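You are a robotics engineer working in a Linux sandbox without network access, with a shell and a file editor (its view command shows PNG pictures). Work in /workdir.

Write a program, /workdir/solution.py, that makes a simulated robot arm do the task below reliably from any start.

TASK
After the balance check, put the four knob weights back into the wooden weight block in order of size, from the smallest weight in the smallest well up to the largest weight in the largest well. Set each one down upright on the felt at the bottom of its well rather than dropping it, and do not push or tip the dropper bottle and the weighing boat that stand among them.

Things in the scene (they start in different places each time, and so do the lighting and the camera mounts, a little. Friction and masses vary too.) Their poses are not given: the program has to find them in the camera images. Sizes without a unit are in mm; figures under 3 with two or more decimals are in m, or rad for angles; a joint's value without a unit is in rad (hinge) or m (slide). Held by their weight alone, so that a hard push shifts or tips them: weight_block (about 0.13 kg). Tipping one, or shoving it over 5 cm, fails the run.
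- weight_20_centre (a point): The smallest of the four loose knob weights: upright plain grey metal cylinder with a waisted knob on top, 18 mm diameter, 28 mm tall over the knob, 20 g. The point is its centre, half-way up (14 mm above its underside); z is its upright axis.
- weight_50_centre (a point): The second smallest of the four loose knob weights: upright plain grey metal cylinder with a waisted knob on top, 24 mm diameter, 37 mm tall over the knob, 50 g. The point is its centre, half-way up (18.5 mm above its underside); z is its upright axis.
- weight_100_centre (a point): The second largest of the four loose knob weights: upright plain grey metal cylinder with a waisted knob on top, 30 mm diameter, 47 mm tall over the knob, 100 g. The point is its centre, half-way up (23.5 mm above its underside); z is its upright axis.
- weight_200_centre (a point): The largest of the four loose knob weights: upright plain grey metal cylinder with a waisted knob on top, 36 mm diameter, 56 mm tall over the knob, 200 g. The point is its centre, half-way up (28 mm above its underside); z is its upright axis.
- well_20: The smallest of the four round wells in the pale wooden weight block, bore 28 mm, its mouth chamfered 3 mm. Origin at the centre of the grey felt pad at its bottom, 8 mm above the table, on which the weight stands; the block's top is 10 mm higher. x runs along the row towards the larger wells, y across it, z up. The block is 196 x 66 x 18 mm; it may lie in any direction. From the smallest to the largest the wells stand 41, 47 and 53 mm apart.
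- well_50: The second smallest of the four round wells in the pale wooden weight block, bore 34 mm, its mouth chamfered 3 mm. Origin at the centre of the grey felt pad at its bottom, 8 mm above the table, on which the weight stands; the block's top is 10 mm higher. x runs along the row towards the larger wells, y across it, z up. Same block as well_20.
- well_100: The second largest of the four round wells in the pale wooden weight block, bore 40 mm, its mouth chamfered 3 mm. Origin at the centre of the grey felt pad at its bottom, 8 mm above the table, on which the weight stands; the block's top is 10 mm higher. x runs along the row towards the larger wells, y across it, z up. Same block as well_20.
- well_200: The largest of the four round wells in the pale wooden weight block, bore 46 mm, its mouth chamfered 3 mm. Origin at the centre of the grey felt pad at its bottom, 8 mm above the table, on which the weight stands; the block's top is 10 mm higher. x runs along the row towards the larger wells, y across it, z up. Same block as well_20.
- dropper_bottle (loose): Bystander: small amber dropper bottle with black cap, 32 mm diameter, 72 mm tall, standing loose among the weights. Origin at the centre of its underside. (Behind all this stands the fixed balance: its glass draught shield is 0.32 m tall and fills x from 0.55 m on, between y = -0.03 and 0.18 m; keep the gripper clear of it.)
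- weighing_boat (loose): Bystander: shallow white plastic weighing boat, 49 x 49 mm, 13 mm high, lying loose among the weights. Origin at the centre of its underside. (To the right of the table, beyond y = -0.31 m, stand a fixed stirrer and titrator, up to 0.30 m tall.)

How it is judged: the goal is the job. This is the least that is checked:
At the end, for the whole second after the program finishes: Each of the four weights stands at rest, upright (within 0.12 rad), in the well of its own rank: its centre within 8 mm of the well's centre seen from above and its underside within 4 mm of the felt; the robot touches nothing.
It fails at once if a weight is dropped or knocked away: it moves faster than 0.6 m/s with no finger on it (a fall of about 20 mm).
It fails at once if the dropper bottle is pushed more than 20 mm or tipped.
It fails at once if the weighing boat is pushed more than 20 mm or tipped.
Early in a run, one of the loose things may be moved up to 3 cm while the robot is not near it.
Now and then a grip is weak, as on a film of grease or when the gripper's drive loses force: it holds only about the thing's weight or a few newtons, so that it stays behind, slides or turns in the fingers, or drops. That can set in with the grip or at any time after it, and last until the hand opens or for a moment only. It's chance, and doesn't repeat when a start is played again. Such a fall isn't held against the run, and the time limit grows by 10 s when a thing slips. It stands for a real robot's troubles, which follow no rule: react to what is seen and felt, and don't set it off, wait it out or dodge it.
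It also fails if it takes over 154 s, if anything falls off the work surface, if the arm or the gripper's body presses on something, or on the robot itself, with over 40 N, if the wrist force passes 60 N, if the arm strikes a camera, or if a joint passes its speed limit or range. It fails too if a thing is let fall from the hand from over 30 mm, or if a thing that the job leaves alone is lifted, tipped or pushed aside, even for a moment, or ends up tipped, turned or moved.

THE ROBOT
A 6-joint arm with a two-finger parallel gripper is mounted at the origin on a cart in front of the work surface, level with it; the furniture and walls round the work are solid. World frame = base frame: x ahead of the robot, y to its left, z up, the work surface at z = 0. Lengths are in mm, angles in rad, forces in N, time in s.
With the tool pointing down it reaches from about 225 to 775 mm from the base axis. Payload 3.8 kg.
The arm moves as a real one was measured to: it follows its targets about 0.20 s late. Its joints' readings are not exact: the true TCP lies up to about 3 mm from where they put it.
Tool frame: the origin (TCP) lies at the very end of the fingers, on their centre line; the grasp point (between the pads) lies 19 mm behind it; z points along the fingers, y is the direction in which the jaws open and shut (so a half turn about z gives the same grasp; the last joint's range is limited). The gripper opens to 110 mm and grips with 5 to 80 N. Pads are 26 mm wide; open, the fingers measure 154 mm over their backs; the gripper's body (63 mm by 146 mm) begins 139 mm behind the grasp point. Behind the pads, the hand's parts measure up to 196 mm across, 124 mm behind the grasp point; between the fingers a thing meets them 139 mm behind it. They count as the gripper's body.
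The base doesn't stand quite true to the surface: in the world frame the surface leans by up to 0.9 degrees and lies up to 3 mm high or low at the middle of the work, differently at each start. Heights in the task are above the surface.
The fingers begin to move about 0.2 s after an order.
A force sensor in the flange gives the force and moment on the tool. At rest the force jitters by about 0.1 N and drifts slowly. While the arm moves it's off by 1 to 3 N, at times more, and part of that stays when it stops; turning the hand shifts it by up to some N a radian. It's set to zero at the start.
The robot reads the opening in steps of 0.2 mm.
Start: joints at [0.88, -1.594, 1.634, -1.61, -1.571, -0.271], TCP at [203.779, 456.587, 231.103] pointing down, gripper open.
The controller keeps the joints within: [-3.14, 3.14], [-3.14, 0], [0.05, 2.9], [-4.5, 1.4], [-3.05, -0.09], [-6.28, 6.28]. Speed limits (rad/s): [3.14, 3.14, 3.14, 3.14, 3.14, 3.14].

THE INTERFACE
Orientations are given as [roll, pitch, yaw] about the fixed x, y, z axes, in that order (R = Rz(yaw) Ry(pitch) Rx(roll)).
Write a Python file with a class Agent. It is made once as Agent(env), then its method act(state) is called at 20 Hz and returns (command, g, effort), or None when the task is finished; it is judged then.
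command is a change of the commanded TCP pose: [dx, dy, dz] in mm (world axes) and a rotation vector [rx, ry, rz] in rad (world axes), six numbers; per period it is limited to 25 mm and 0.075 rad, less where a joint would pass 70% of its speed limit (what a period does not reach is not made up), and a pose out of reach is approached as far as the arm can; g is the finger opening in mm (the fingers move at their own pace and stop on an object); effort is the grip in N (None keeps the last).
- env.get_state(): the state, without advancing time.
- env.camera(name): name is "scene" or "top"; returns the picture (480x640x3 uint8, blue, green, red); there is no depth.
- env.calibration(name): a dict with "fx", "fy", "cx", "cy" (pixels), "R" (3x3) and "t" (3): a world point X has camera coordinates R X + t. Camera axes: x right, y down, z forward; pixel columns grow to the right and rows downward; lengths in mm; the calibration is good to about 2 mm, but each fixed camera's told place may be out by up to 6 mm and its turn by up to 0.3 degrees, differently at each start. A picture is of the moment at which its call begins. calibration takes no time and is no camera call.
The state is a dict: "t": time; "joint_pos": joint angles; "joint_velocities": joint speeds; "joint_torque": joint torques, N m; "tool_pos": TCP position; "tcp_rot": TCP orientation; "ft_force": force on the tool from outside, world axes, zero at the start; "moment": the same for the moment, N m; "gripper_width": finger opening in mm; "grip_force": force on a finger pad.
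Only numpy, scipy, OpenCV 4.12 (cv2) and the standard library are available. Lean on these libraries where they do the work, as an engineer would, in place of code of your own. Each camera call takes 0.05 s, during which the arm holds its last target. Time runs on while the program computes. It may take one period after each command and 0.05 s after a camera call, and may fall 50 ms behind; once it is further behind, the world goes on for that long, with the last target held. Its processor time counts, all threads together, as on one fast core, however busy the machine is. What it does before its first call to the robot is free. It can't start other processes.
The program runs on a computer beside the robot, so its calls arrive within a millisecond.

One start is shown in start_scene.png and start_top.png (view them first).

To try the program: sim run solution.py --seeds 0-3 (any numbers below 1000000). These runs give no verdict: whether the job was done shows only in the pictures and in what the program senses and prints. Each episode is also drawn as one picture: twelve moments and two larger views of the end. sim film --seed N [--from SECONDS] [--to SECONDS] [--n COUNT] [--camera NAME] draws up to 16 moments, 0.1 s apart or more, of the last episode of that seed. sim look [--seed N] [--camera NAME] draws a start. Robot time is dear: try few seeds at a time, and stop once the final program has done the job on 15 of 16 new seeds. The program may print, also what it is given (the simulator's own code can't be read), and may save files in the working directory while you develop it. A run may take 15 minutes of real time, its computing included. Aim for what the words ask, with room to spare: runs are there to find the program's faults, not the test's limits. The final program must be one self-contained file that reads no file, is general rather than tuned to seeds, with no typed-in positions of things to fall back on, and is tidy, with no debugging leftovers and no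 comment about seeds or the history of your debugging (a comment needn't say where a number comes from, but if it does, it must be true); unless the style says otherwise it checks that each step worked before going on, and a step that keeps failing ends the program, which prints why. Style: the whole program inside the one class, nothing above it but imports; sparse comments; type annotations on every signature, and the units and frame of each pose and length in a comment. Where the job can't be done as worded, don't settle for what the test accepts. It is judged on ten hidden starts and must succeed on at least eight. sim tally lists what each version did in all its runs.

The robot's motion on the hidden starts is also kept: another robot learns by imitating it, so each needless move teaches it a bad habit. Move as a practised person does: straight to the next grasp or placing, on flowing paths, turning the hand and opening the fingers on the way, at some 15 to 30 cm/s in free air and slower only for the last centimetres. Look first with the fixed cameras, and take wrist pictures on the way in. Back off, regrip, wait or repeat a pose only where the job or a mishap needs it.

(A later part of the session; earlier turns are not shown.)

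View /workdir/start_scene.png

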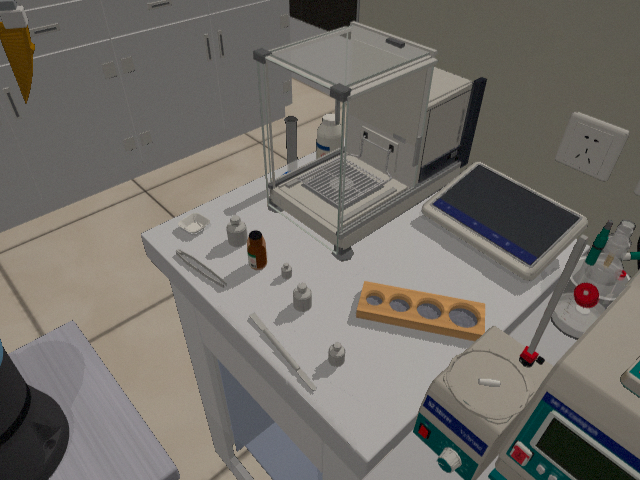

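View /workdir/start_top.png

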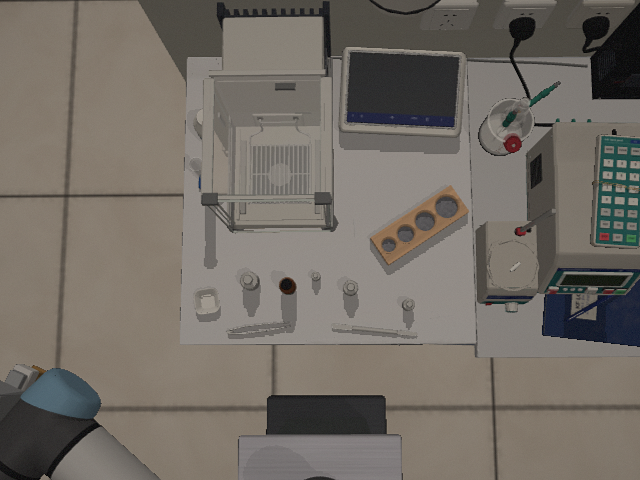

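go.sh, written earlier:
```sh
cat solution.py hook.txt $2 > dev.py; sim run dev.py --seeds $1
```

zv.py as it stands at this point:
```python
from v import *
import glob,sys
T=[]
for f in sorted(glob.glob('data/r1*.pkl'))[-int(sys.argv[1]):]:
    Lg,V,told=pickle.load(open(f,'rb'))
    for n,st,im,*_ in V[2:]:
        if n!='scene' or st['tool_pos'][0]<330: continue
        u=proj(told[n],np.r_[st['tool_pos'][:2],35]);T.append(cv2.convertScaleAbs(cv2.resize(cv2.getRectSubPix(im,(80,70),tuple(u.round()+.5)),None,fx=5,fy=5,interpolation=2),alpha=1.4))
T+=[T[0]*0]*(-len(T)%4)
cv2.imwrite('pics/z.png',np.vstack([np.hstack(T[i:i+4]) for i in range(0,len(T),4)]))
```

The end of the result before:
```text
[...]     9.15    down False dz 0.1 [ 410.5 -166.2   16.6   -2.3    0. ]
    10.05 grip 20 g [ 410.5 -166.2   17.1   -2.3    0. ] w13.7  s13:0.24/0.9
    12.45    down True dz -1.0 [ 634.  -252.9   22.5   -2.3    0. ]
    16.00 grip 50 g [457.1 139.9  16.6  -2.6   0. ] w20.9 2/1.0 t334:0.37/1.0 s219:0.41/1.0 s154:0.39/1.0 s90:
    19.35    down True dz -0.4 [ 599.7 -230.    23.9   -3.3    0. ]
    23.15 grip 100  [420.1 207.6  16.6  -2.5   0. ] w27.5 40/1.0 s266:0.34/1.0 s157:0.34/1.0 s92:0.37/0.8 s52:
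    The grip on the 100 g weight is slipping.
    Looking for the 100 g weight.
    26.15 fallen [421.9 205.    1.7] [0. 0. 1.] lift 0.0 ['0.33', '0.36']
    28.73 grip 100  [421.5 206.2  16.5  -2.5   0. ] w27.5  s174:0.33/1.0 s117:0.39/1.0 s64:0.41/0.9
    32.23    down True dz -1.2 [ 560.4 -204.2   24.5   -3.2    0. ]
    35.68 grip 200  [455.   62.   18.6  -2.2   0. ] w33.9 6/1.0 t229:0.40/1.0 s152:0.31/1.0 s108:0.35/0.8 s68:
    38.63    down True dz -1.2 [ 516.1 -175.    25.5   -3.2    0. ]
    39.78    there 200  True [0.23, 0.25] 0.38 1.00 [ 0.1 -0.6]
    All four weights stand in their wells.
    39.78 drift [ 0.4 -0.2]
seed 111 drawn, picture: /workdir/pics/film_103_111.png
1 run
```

```bash
cd /workdir; cat > zt.txt <<'E'
    def _work(s):
        s._survey(); w=s.target=s.weights[0]
        yield from s._pick(w); P=s.lead.copy()
        for dz in (-3,-1.5,1.5,3,4.5,6,7.5):
            yield from s._release(18); yield from s._follow([(P+[0,0,dz,0,0],60)]); yield from s._settle(.3); yield from s._grip(w,18,12)
        yield from s._release(18); yield from s._lower(np.r_[P[:2],P[2]-12.5],4,8)
E
for s in 111 107; do sh go.sh $s zt.txt | grep -e grip -e down | cut -c1-70; done
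```

```text
    5.52 grip 20 g [ 412.5 -166.2   15.9   -2.1    0. ] w15.2 6/1.0 s2
    6.82 grip 20 g [ 412.5 -166.2   12.9   -2.1    0. ] w15.2 
    8.07 grip 20 g [ 412.5 -166.2   14.4   -2.1    0. ] w15.2 
    9.37 grip 20 g [ 412.5 -166.2   17.4   -2.1    0. ] w15.0 
    10.62 grip 20 g [ 412.5 -166.2   18.9   -2.1    0. ] w15.0 
    11.87 grip 20 g [ 412.5 -166.2   20.4   -2.1    0. ] w14.9 
    13.12 grip 20 g [ 412.5 -166.2   21.9   -2.1    0. ] w14.7 
    14.72 grip 20 g [ 412.5 -166.2   23.4   -2.1    0. ] w28.2 
    15.92    down True dz -1.2 [ 412.5 -166.2    0.1   -2.1    0. ]
    4.88 grip 20 g [462.3  -4.2  12.4  -2.6   0. ] w15.2 /1.0 s335:0.4
    6.17 grip 20 g [462.3  -4.2   9.4  -2.6   0. ] w15.2 
    7.42 grip 20 g [462.3  -4.2  10.9  -2.6   0. ] w15.2 
    8.72 grip 20 g [462.3  -4.2  13.9  -2.6   0. ] w15.0 
    9.97 grip 20 g [462.3  -4.2  15.4  -2.6   0. ] w15.0 
    11.22 grip 20 g [462.3  -4.2  16.9  -2.6   0. ] w14.9 
    12.47 grip 20 g [462.3  -4.2  18.4  -2.6   0. ] w14.7 
    13.72 grip 20 g [462.3  -4.2  19.9  -2.6   0. ] w14.5 
    15.12    down True dz -1.1 [462.3  -4.2  -3.5  -2.6   0. ]
```

```bash
cd /workdir; sim run solution.py --seeds 1000-1007 | grep -v -e drawn -e printed | sed 's/peaks (.*limit)//'
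```

```text
seed 1000: ran (30.62 s, 1.42 s of it while the program computed)
  : {'wrist_N': 11.38, 'joint_speed': 0.22}
    The grip on the 100 g weight is slipping.
    All four weights stand in their wells.
seed 1001: ran (31.24 s, 1.24 s of it while the program computed)
  : {'wrist_N': 20.25, 'joint_speed': 0.26}
    The grip on the 200 g weight is slipping.
    All four weights stand in their wells.
seed 1002: ran (27.98 s, 1.28 s of it while the program computed)
  : {'wrist_N': 11.77, 'joint_speed': 0.25}
    All four weights stand in their wells.
seed 1003: ran (28.66 s, 1.51 s of it while the program computed)
  : {'wrist_N': 12.12, 'joint_speed': 0.23}
    All four weights stand in their wells.
seed 1004: ran (33.67 s, 1.57 s of it while the program computed)
  : {'wrist_N': 17.53, 'joint_speed': 0.41}
    The grip on the 20 g weight is slipping.
    The grip on the 50 g weight is slipping.
    The grip on the 100 g weight is slipping.
    All four weights stand in their wells.
seed 1005: ran (30.5 s, 1.45 s of it while the program computed)
  : {'wrist_N': 12.47, 'joint_speed': 0.25}
    All four weights stand in their wells.
seed 1006: ran (25.6 s, 1.35 s of it while the program computed)
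  : {'wrist_N': 11.02, 'joint_speed': 0.26}
    All four weights stand in their wells.
seed 1007: ran (31.2 s, 1.5 s of it while the program computed)
  : {'wrist_N': 13.31, 'joint_speed': 0.27}
    The grip on the 50 g weight is slipping.
    All four weights stand in their wells.
8 run
```

```bash
cd /workdir; sim run solution.py --seeds 1008-1015 | grep -v -e drawn -e printed | sed 's/peaks (.*limit)//'; sim tally | tail -3
cat > ends.py <<'E'
import cv2,glob,numpy as np,sys,os
T=[]
for s in range(int(sys.argv[1]),int(sys.argv[1])+16):
    im=cv2.imread(max(glob.glob(f'pics/film_*_{s}.png'),key=os.path.getmtime))[675+170:675+400,600+120:600+500];im=cv2.resize(im,None,fx=1.32,fy=1.32,interpolation=2);cv2.putText(im,str(s),(5,20),0,.7,(0,255,255),2);T.append(im)
cv2.imwrite('pics/z.png',np.vstack([np.hstack(T[i:i+4]) for i in range(0,16,4)]))
E
python3 ends.py 1000
```

View /workdir/pics/z.png

```text
seed 1008: ran (29.23 s, 1.48 s of it while the program computed)
  : {'wrist_N': 12.13, 'joint_speed': 0.28}
    All four weights stand in their wells.
seed 1009: ran (27.62 s, 1.52 s of it while the program computed)
  : {'wrist_N': 11.77, 'joint_speed': 0.23}
    All four weights stand in their wells.
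seed 1010: ran (27.05 s, 1.3 s of it while the program computed)
  : {'wrist_N': 11.68, 'joint_speed': 0.26}
    All four weights stand in their wells.
seed 1011: ran (27.53 s, 1.18 s of it while the program computed)
  : {'wrist_N': 11.8, 'joint_speed': 0.33}
    All four weights stand in their wells.
seed 1012: ran (26.88 s, 1.38 s of it while the program computed)
  : {'wrist_N': 10.52, 'joint_speed': 0.36}
    All four weights stand in their wells.
seed 1013: ran (31.67 s, 1.38 s of it while the program computed)
  : {'wrist_N': 11.62, 'joint_speed': 0.33}
    The grip on the 50 g weight is slipping.
    The grip on the 50 g weight is slipping.
    All four weights stand in their wells.
seed 1014: ran (29.03 s, 1.53 s of it while the program computed)
  : {'wrist_N': 11.12, 'joint_speed': 0.27}
    All four weights stand in their wells.
seed 1015: ran (29.68 s, 1.53 s of it while the program computed)
  : {'wrist_N': 13.45, 'joint_speed': 0.4}
    All four weights stand in their wells.
8 run
version 23, dev.py: 1 runs, on seeds 111; peak wrist force 12 N, highest fall 0 mm, largest shift of a thing to be left alone 0 mm
version 24, dev.py: 2 runs, on seeds 107,111; peak wrist force 35 N, highest fall 0 mm, largest shift of a thing to be left alone 0 mm
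version 25, solution.py as it stands: 16 runs, on seeds 1000-1015; peak wrist force 20 N, highest fall 1 mm, largest shift of a thing to be left alone 0 mm
```

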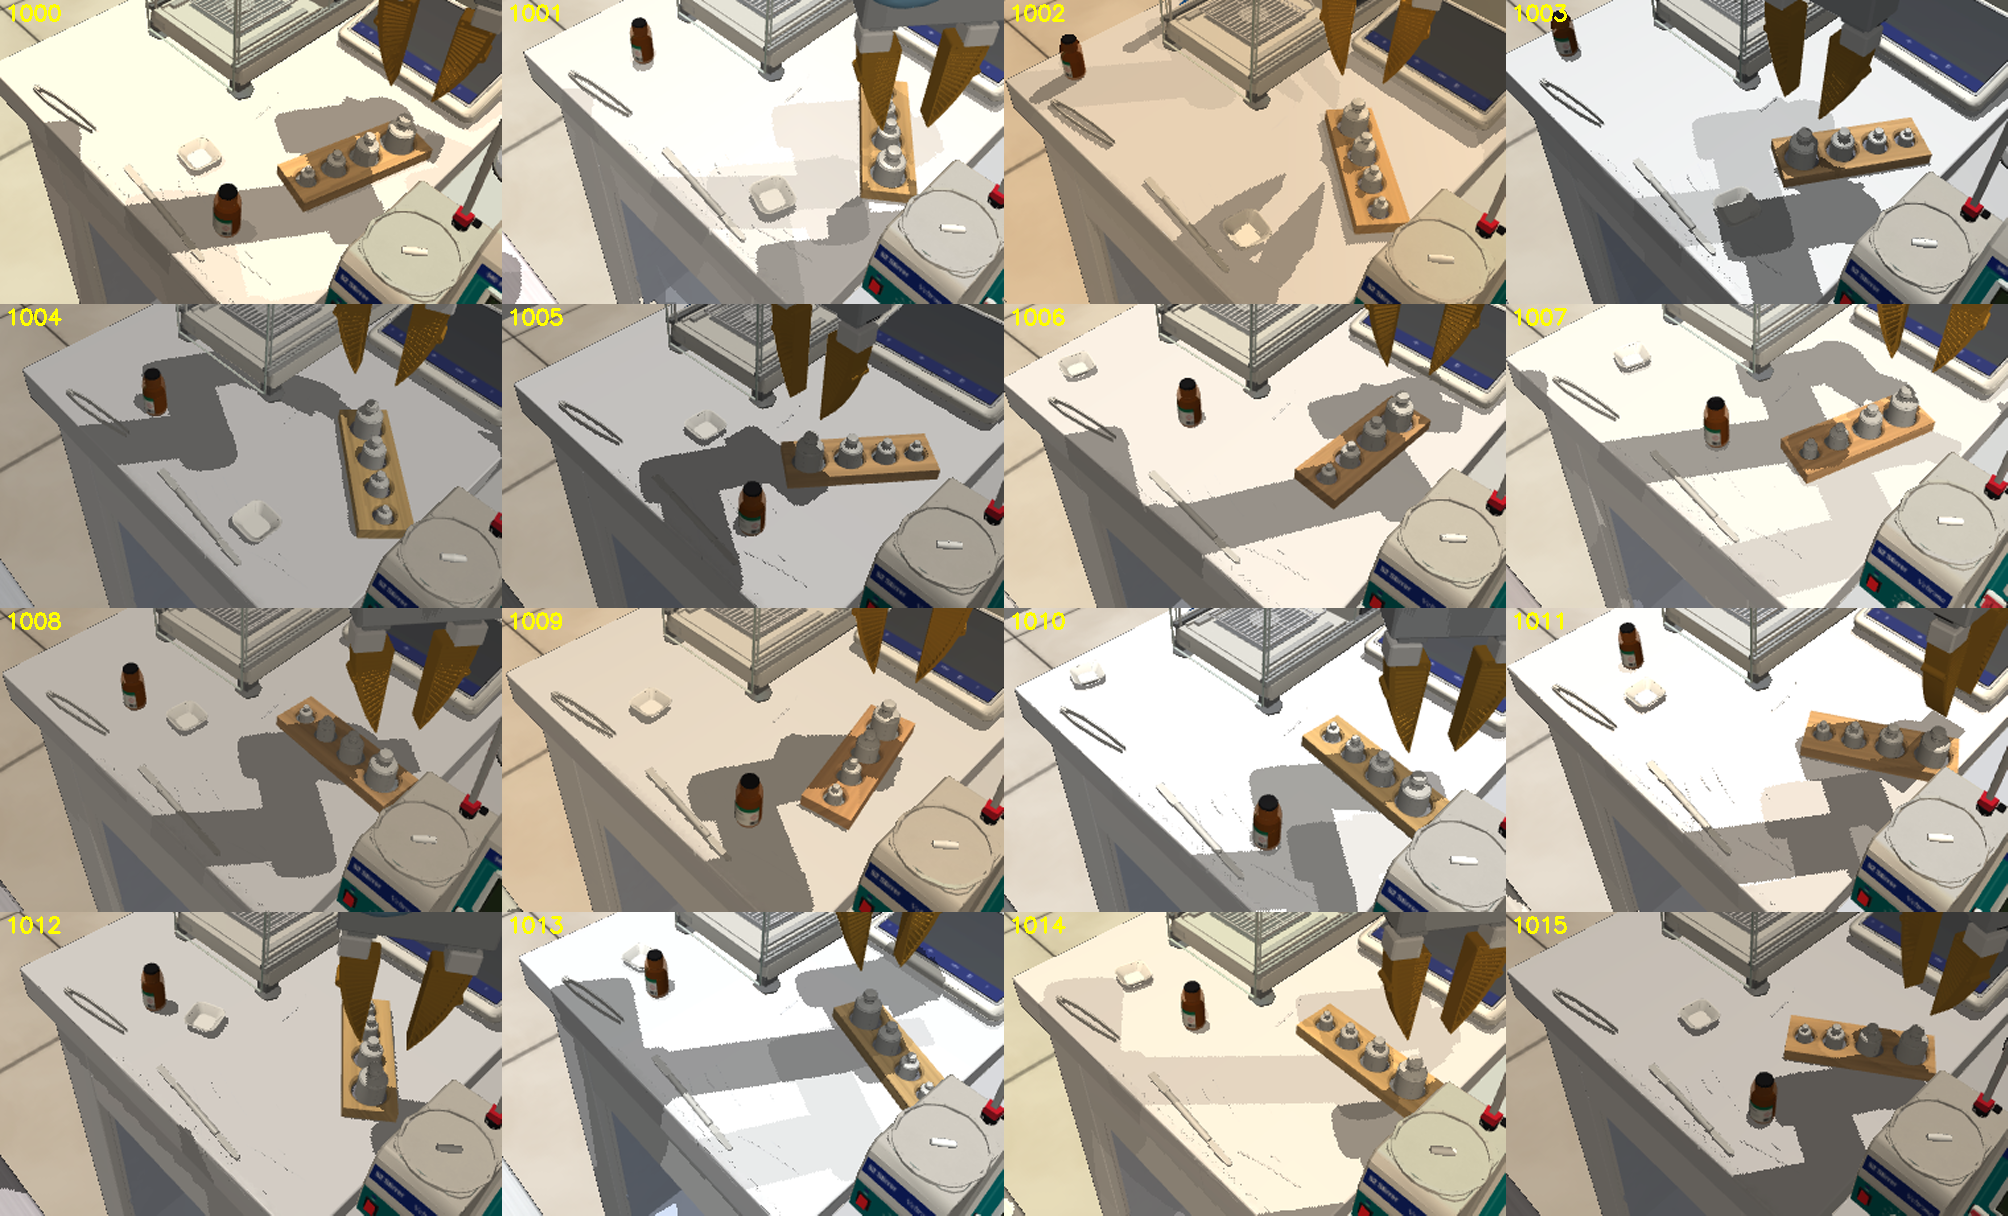

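```bash
cd /workdir; sim film --seed 1001 --from 22 --to 27 --n 4 --camera top;  sim film --seed 1012 --from 18 --to 22.5 --n 4 --camera top; sim film --seed 1013 --from 22 --to 27 --n 4 --camera top
python3 - <<'E'
import cv2,glob,numpy as np
T=[cv2.imread(glob.glob(f'pics/part_*{s}*.png')[0]) for s in(1001,1012,1013)];print(T[0].shape)
cv2.imwrite('pics/z.png',np.vstack(T))
E
sim tally | cut -c1-170 | tail -24; mkdir -p dev; mv *.txt *.sh dev/; for f in *.py; do [ $f = solution.py ] || mv $f dev/; done; grep -n -i -e seed -e 'open(' -e debug solution.py; ls
```

View /workdir/pics/z.png

```text
picture: /workdir/pics/part_1_1001.png
picture: /workdir/pics/part_2_1012.png
picture: /workdir/pics/part_3_1013.png
(900, 1200, 3)
versions 1-13: 48 runs
version 14, dev13.py: 1 runs, on seeds 13; peak wrist force 10 N, highest fall 1 mm, largest shift of a thing to be left alone 0 mm
version 15, dev3.py: 1 runs, on seeds 3; peak wrist force 11 N, highest fall 0 mm, largest shift of a thing to be left alone 0 mm
version 16, dev12.py: 1 runs, on seeds 12; peak wrist force 13 N, highest fall 0 mm, largest shift of a thing to be left alone 0 mm
version 17, dev11.py: 1 runs, on seeds 11; peak wrist force 10 N, highest fall 0 mm, largest shift of a thing to be left alone 0 mm
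version 18, dev6.py: 1 runs, on seeds 6; peak wrist force 14 N, highest fall 0 mm, largest shift of a thing to be left alone 0 mm
version 19, dev9.py: 1 runs, on seeds 9; peak wrist force 31 N, highest fall 0 mm, largest shift of a thing to be left alone 0 mm
version 20, dev.py: 4 runs, on seeds 100-103; peak wrist force 14 N, highest fall 0 mm, largest shift of a thing to be left alone 0 mm
version 21, dev.py: 8 runs, on seeds 103-110; peak wrist force 13 N, highest fall 0 mm, largest shift of a thing to be left alone 0 mm
version 22, grab.py: 36 runs, on seeds 200-235; peak wrist force 0 N, highest fall 0 mm, largest shift of a thing to be left alone 0 mm
version 23, dev.py: 1 runs, on seeds 111; peak wrist force 12 N, highest fall 0 mm, largest shift of a thing to be left alone 0 mm
version 24, dev.py: 2 runs, on seeds 107,111; peak wrist force 35 N, highest fall 0 mm, largest shift of a thing to be left alone 0 mm
version 25, solution.py as it stands: 16 runs, on seeds 1000-1015; peak wrist force 20 N, highest fall 1 mm, largest shift of a thing to be left alone 0 mm
data
dev
pics
solution.py
start_scene.png
start_top.png
```

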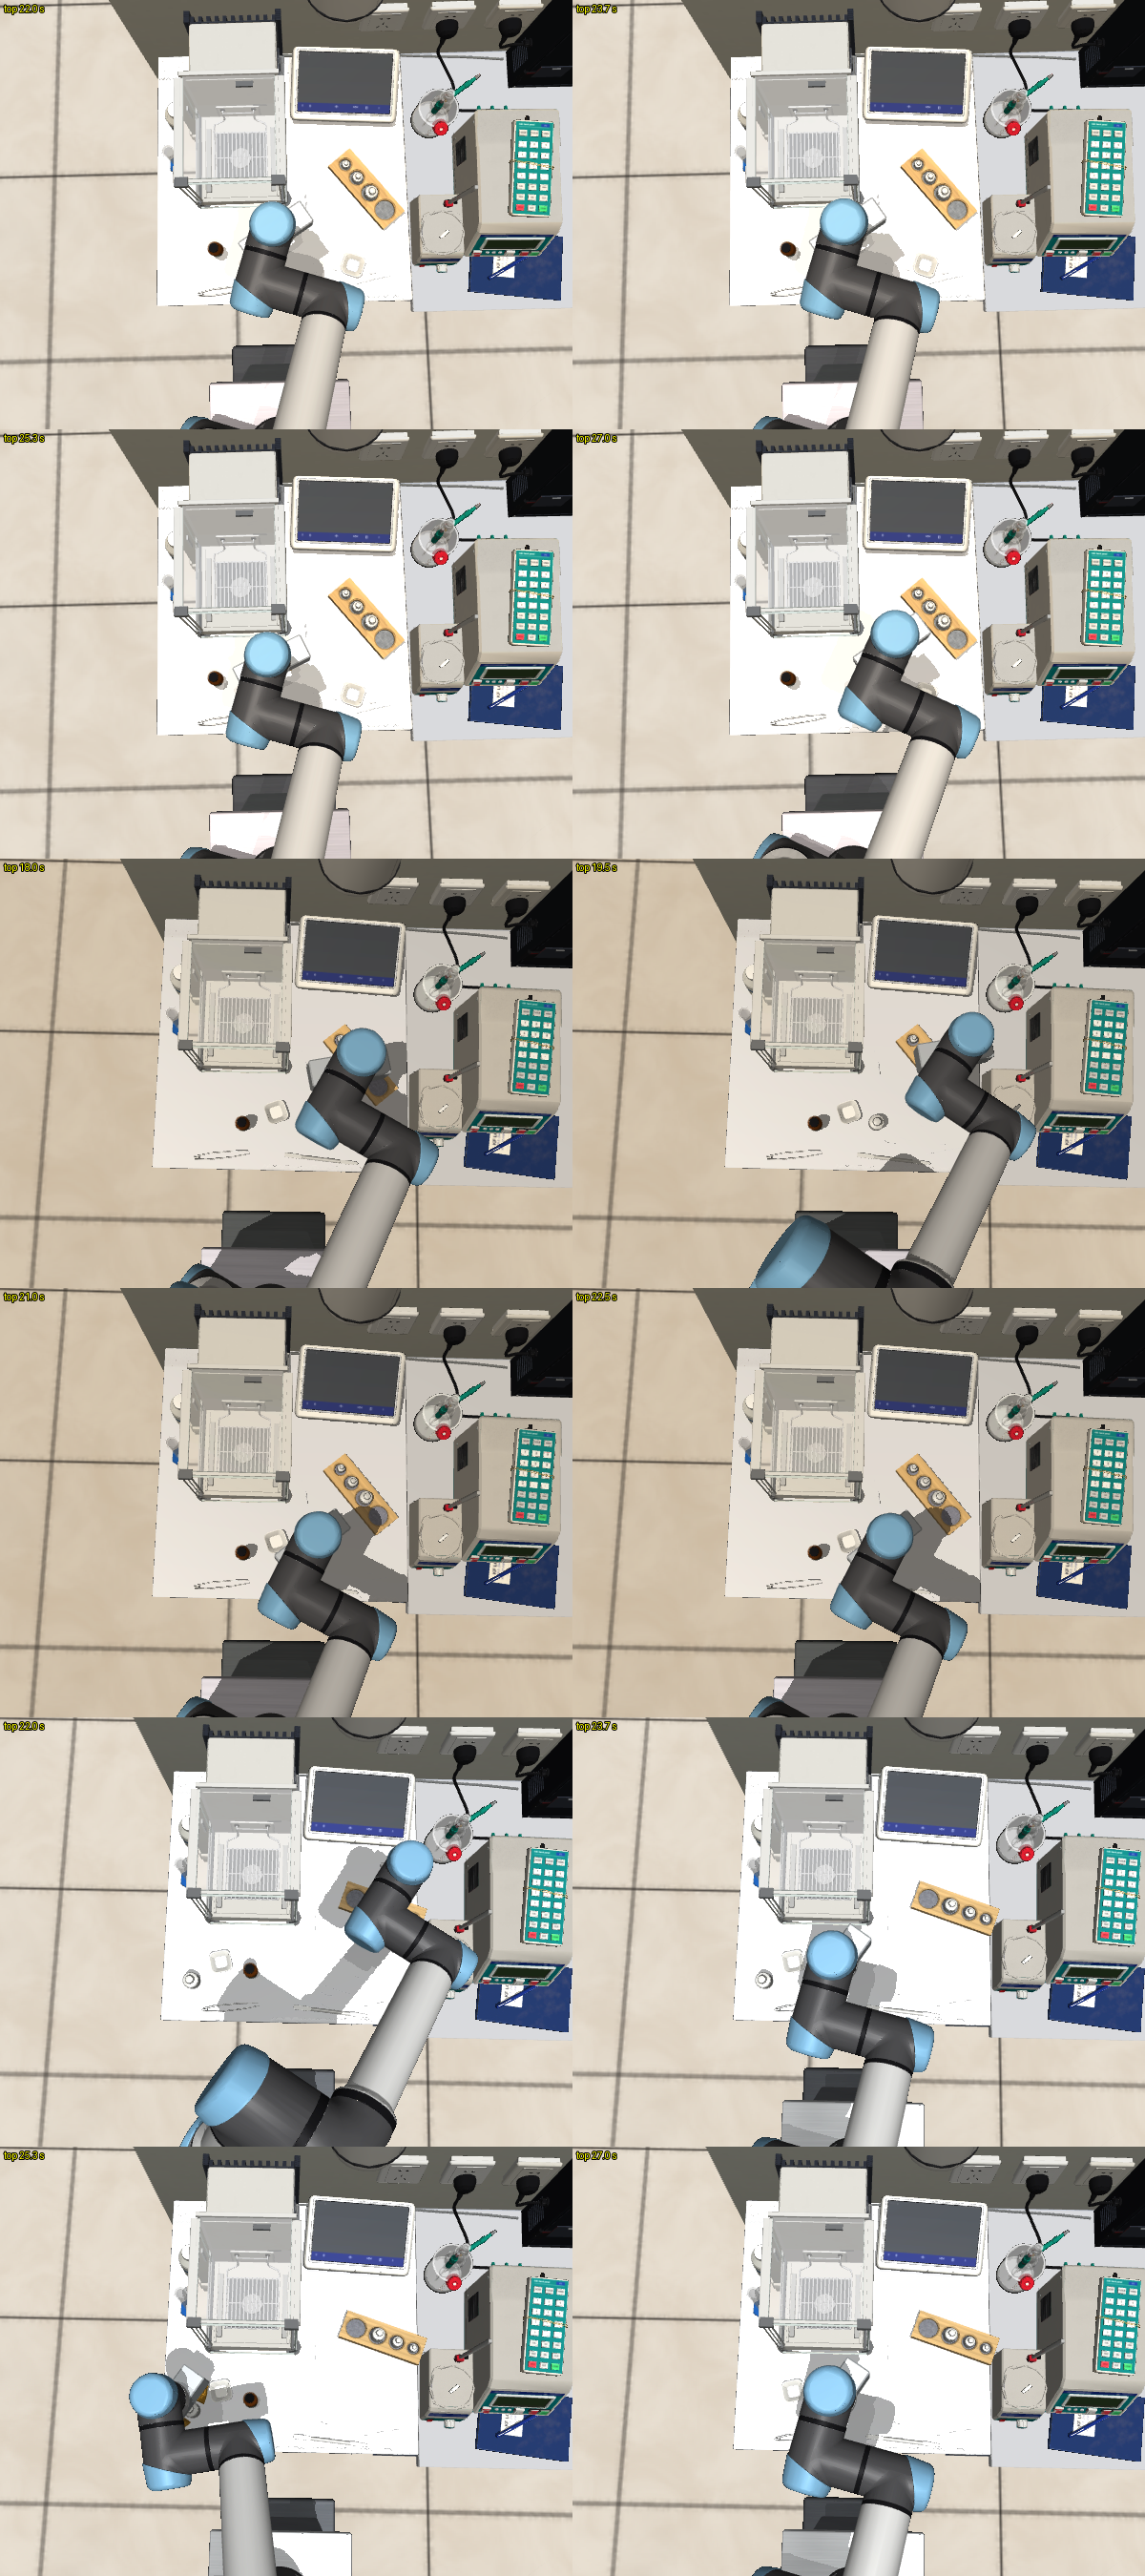

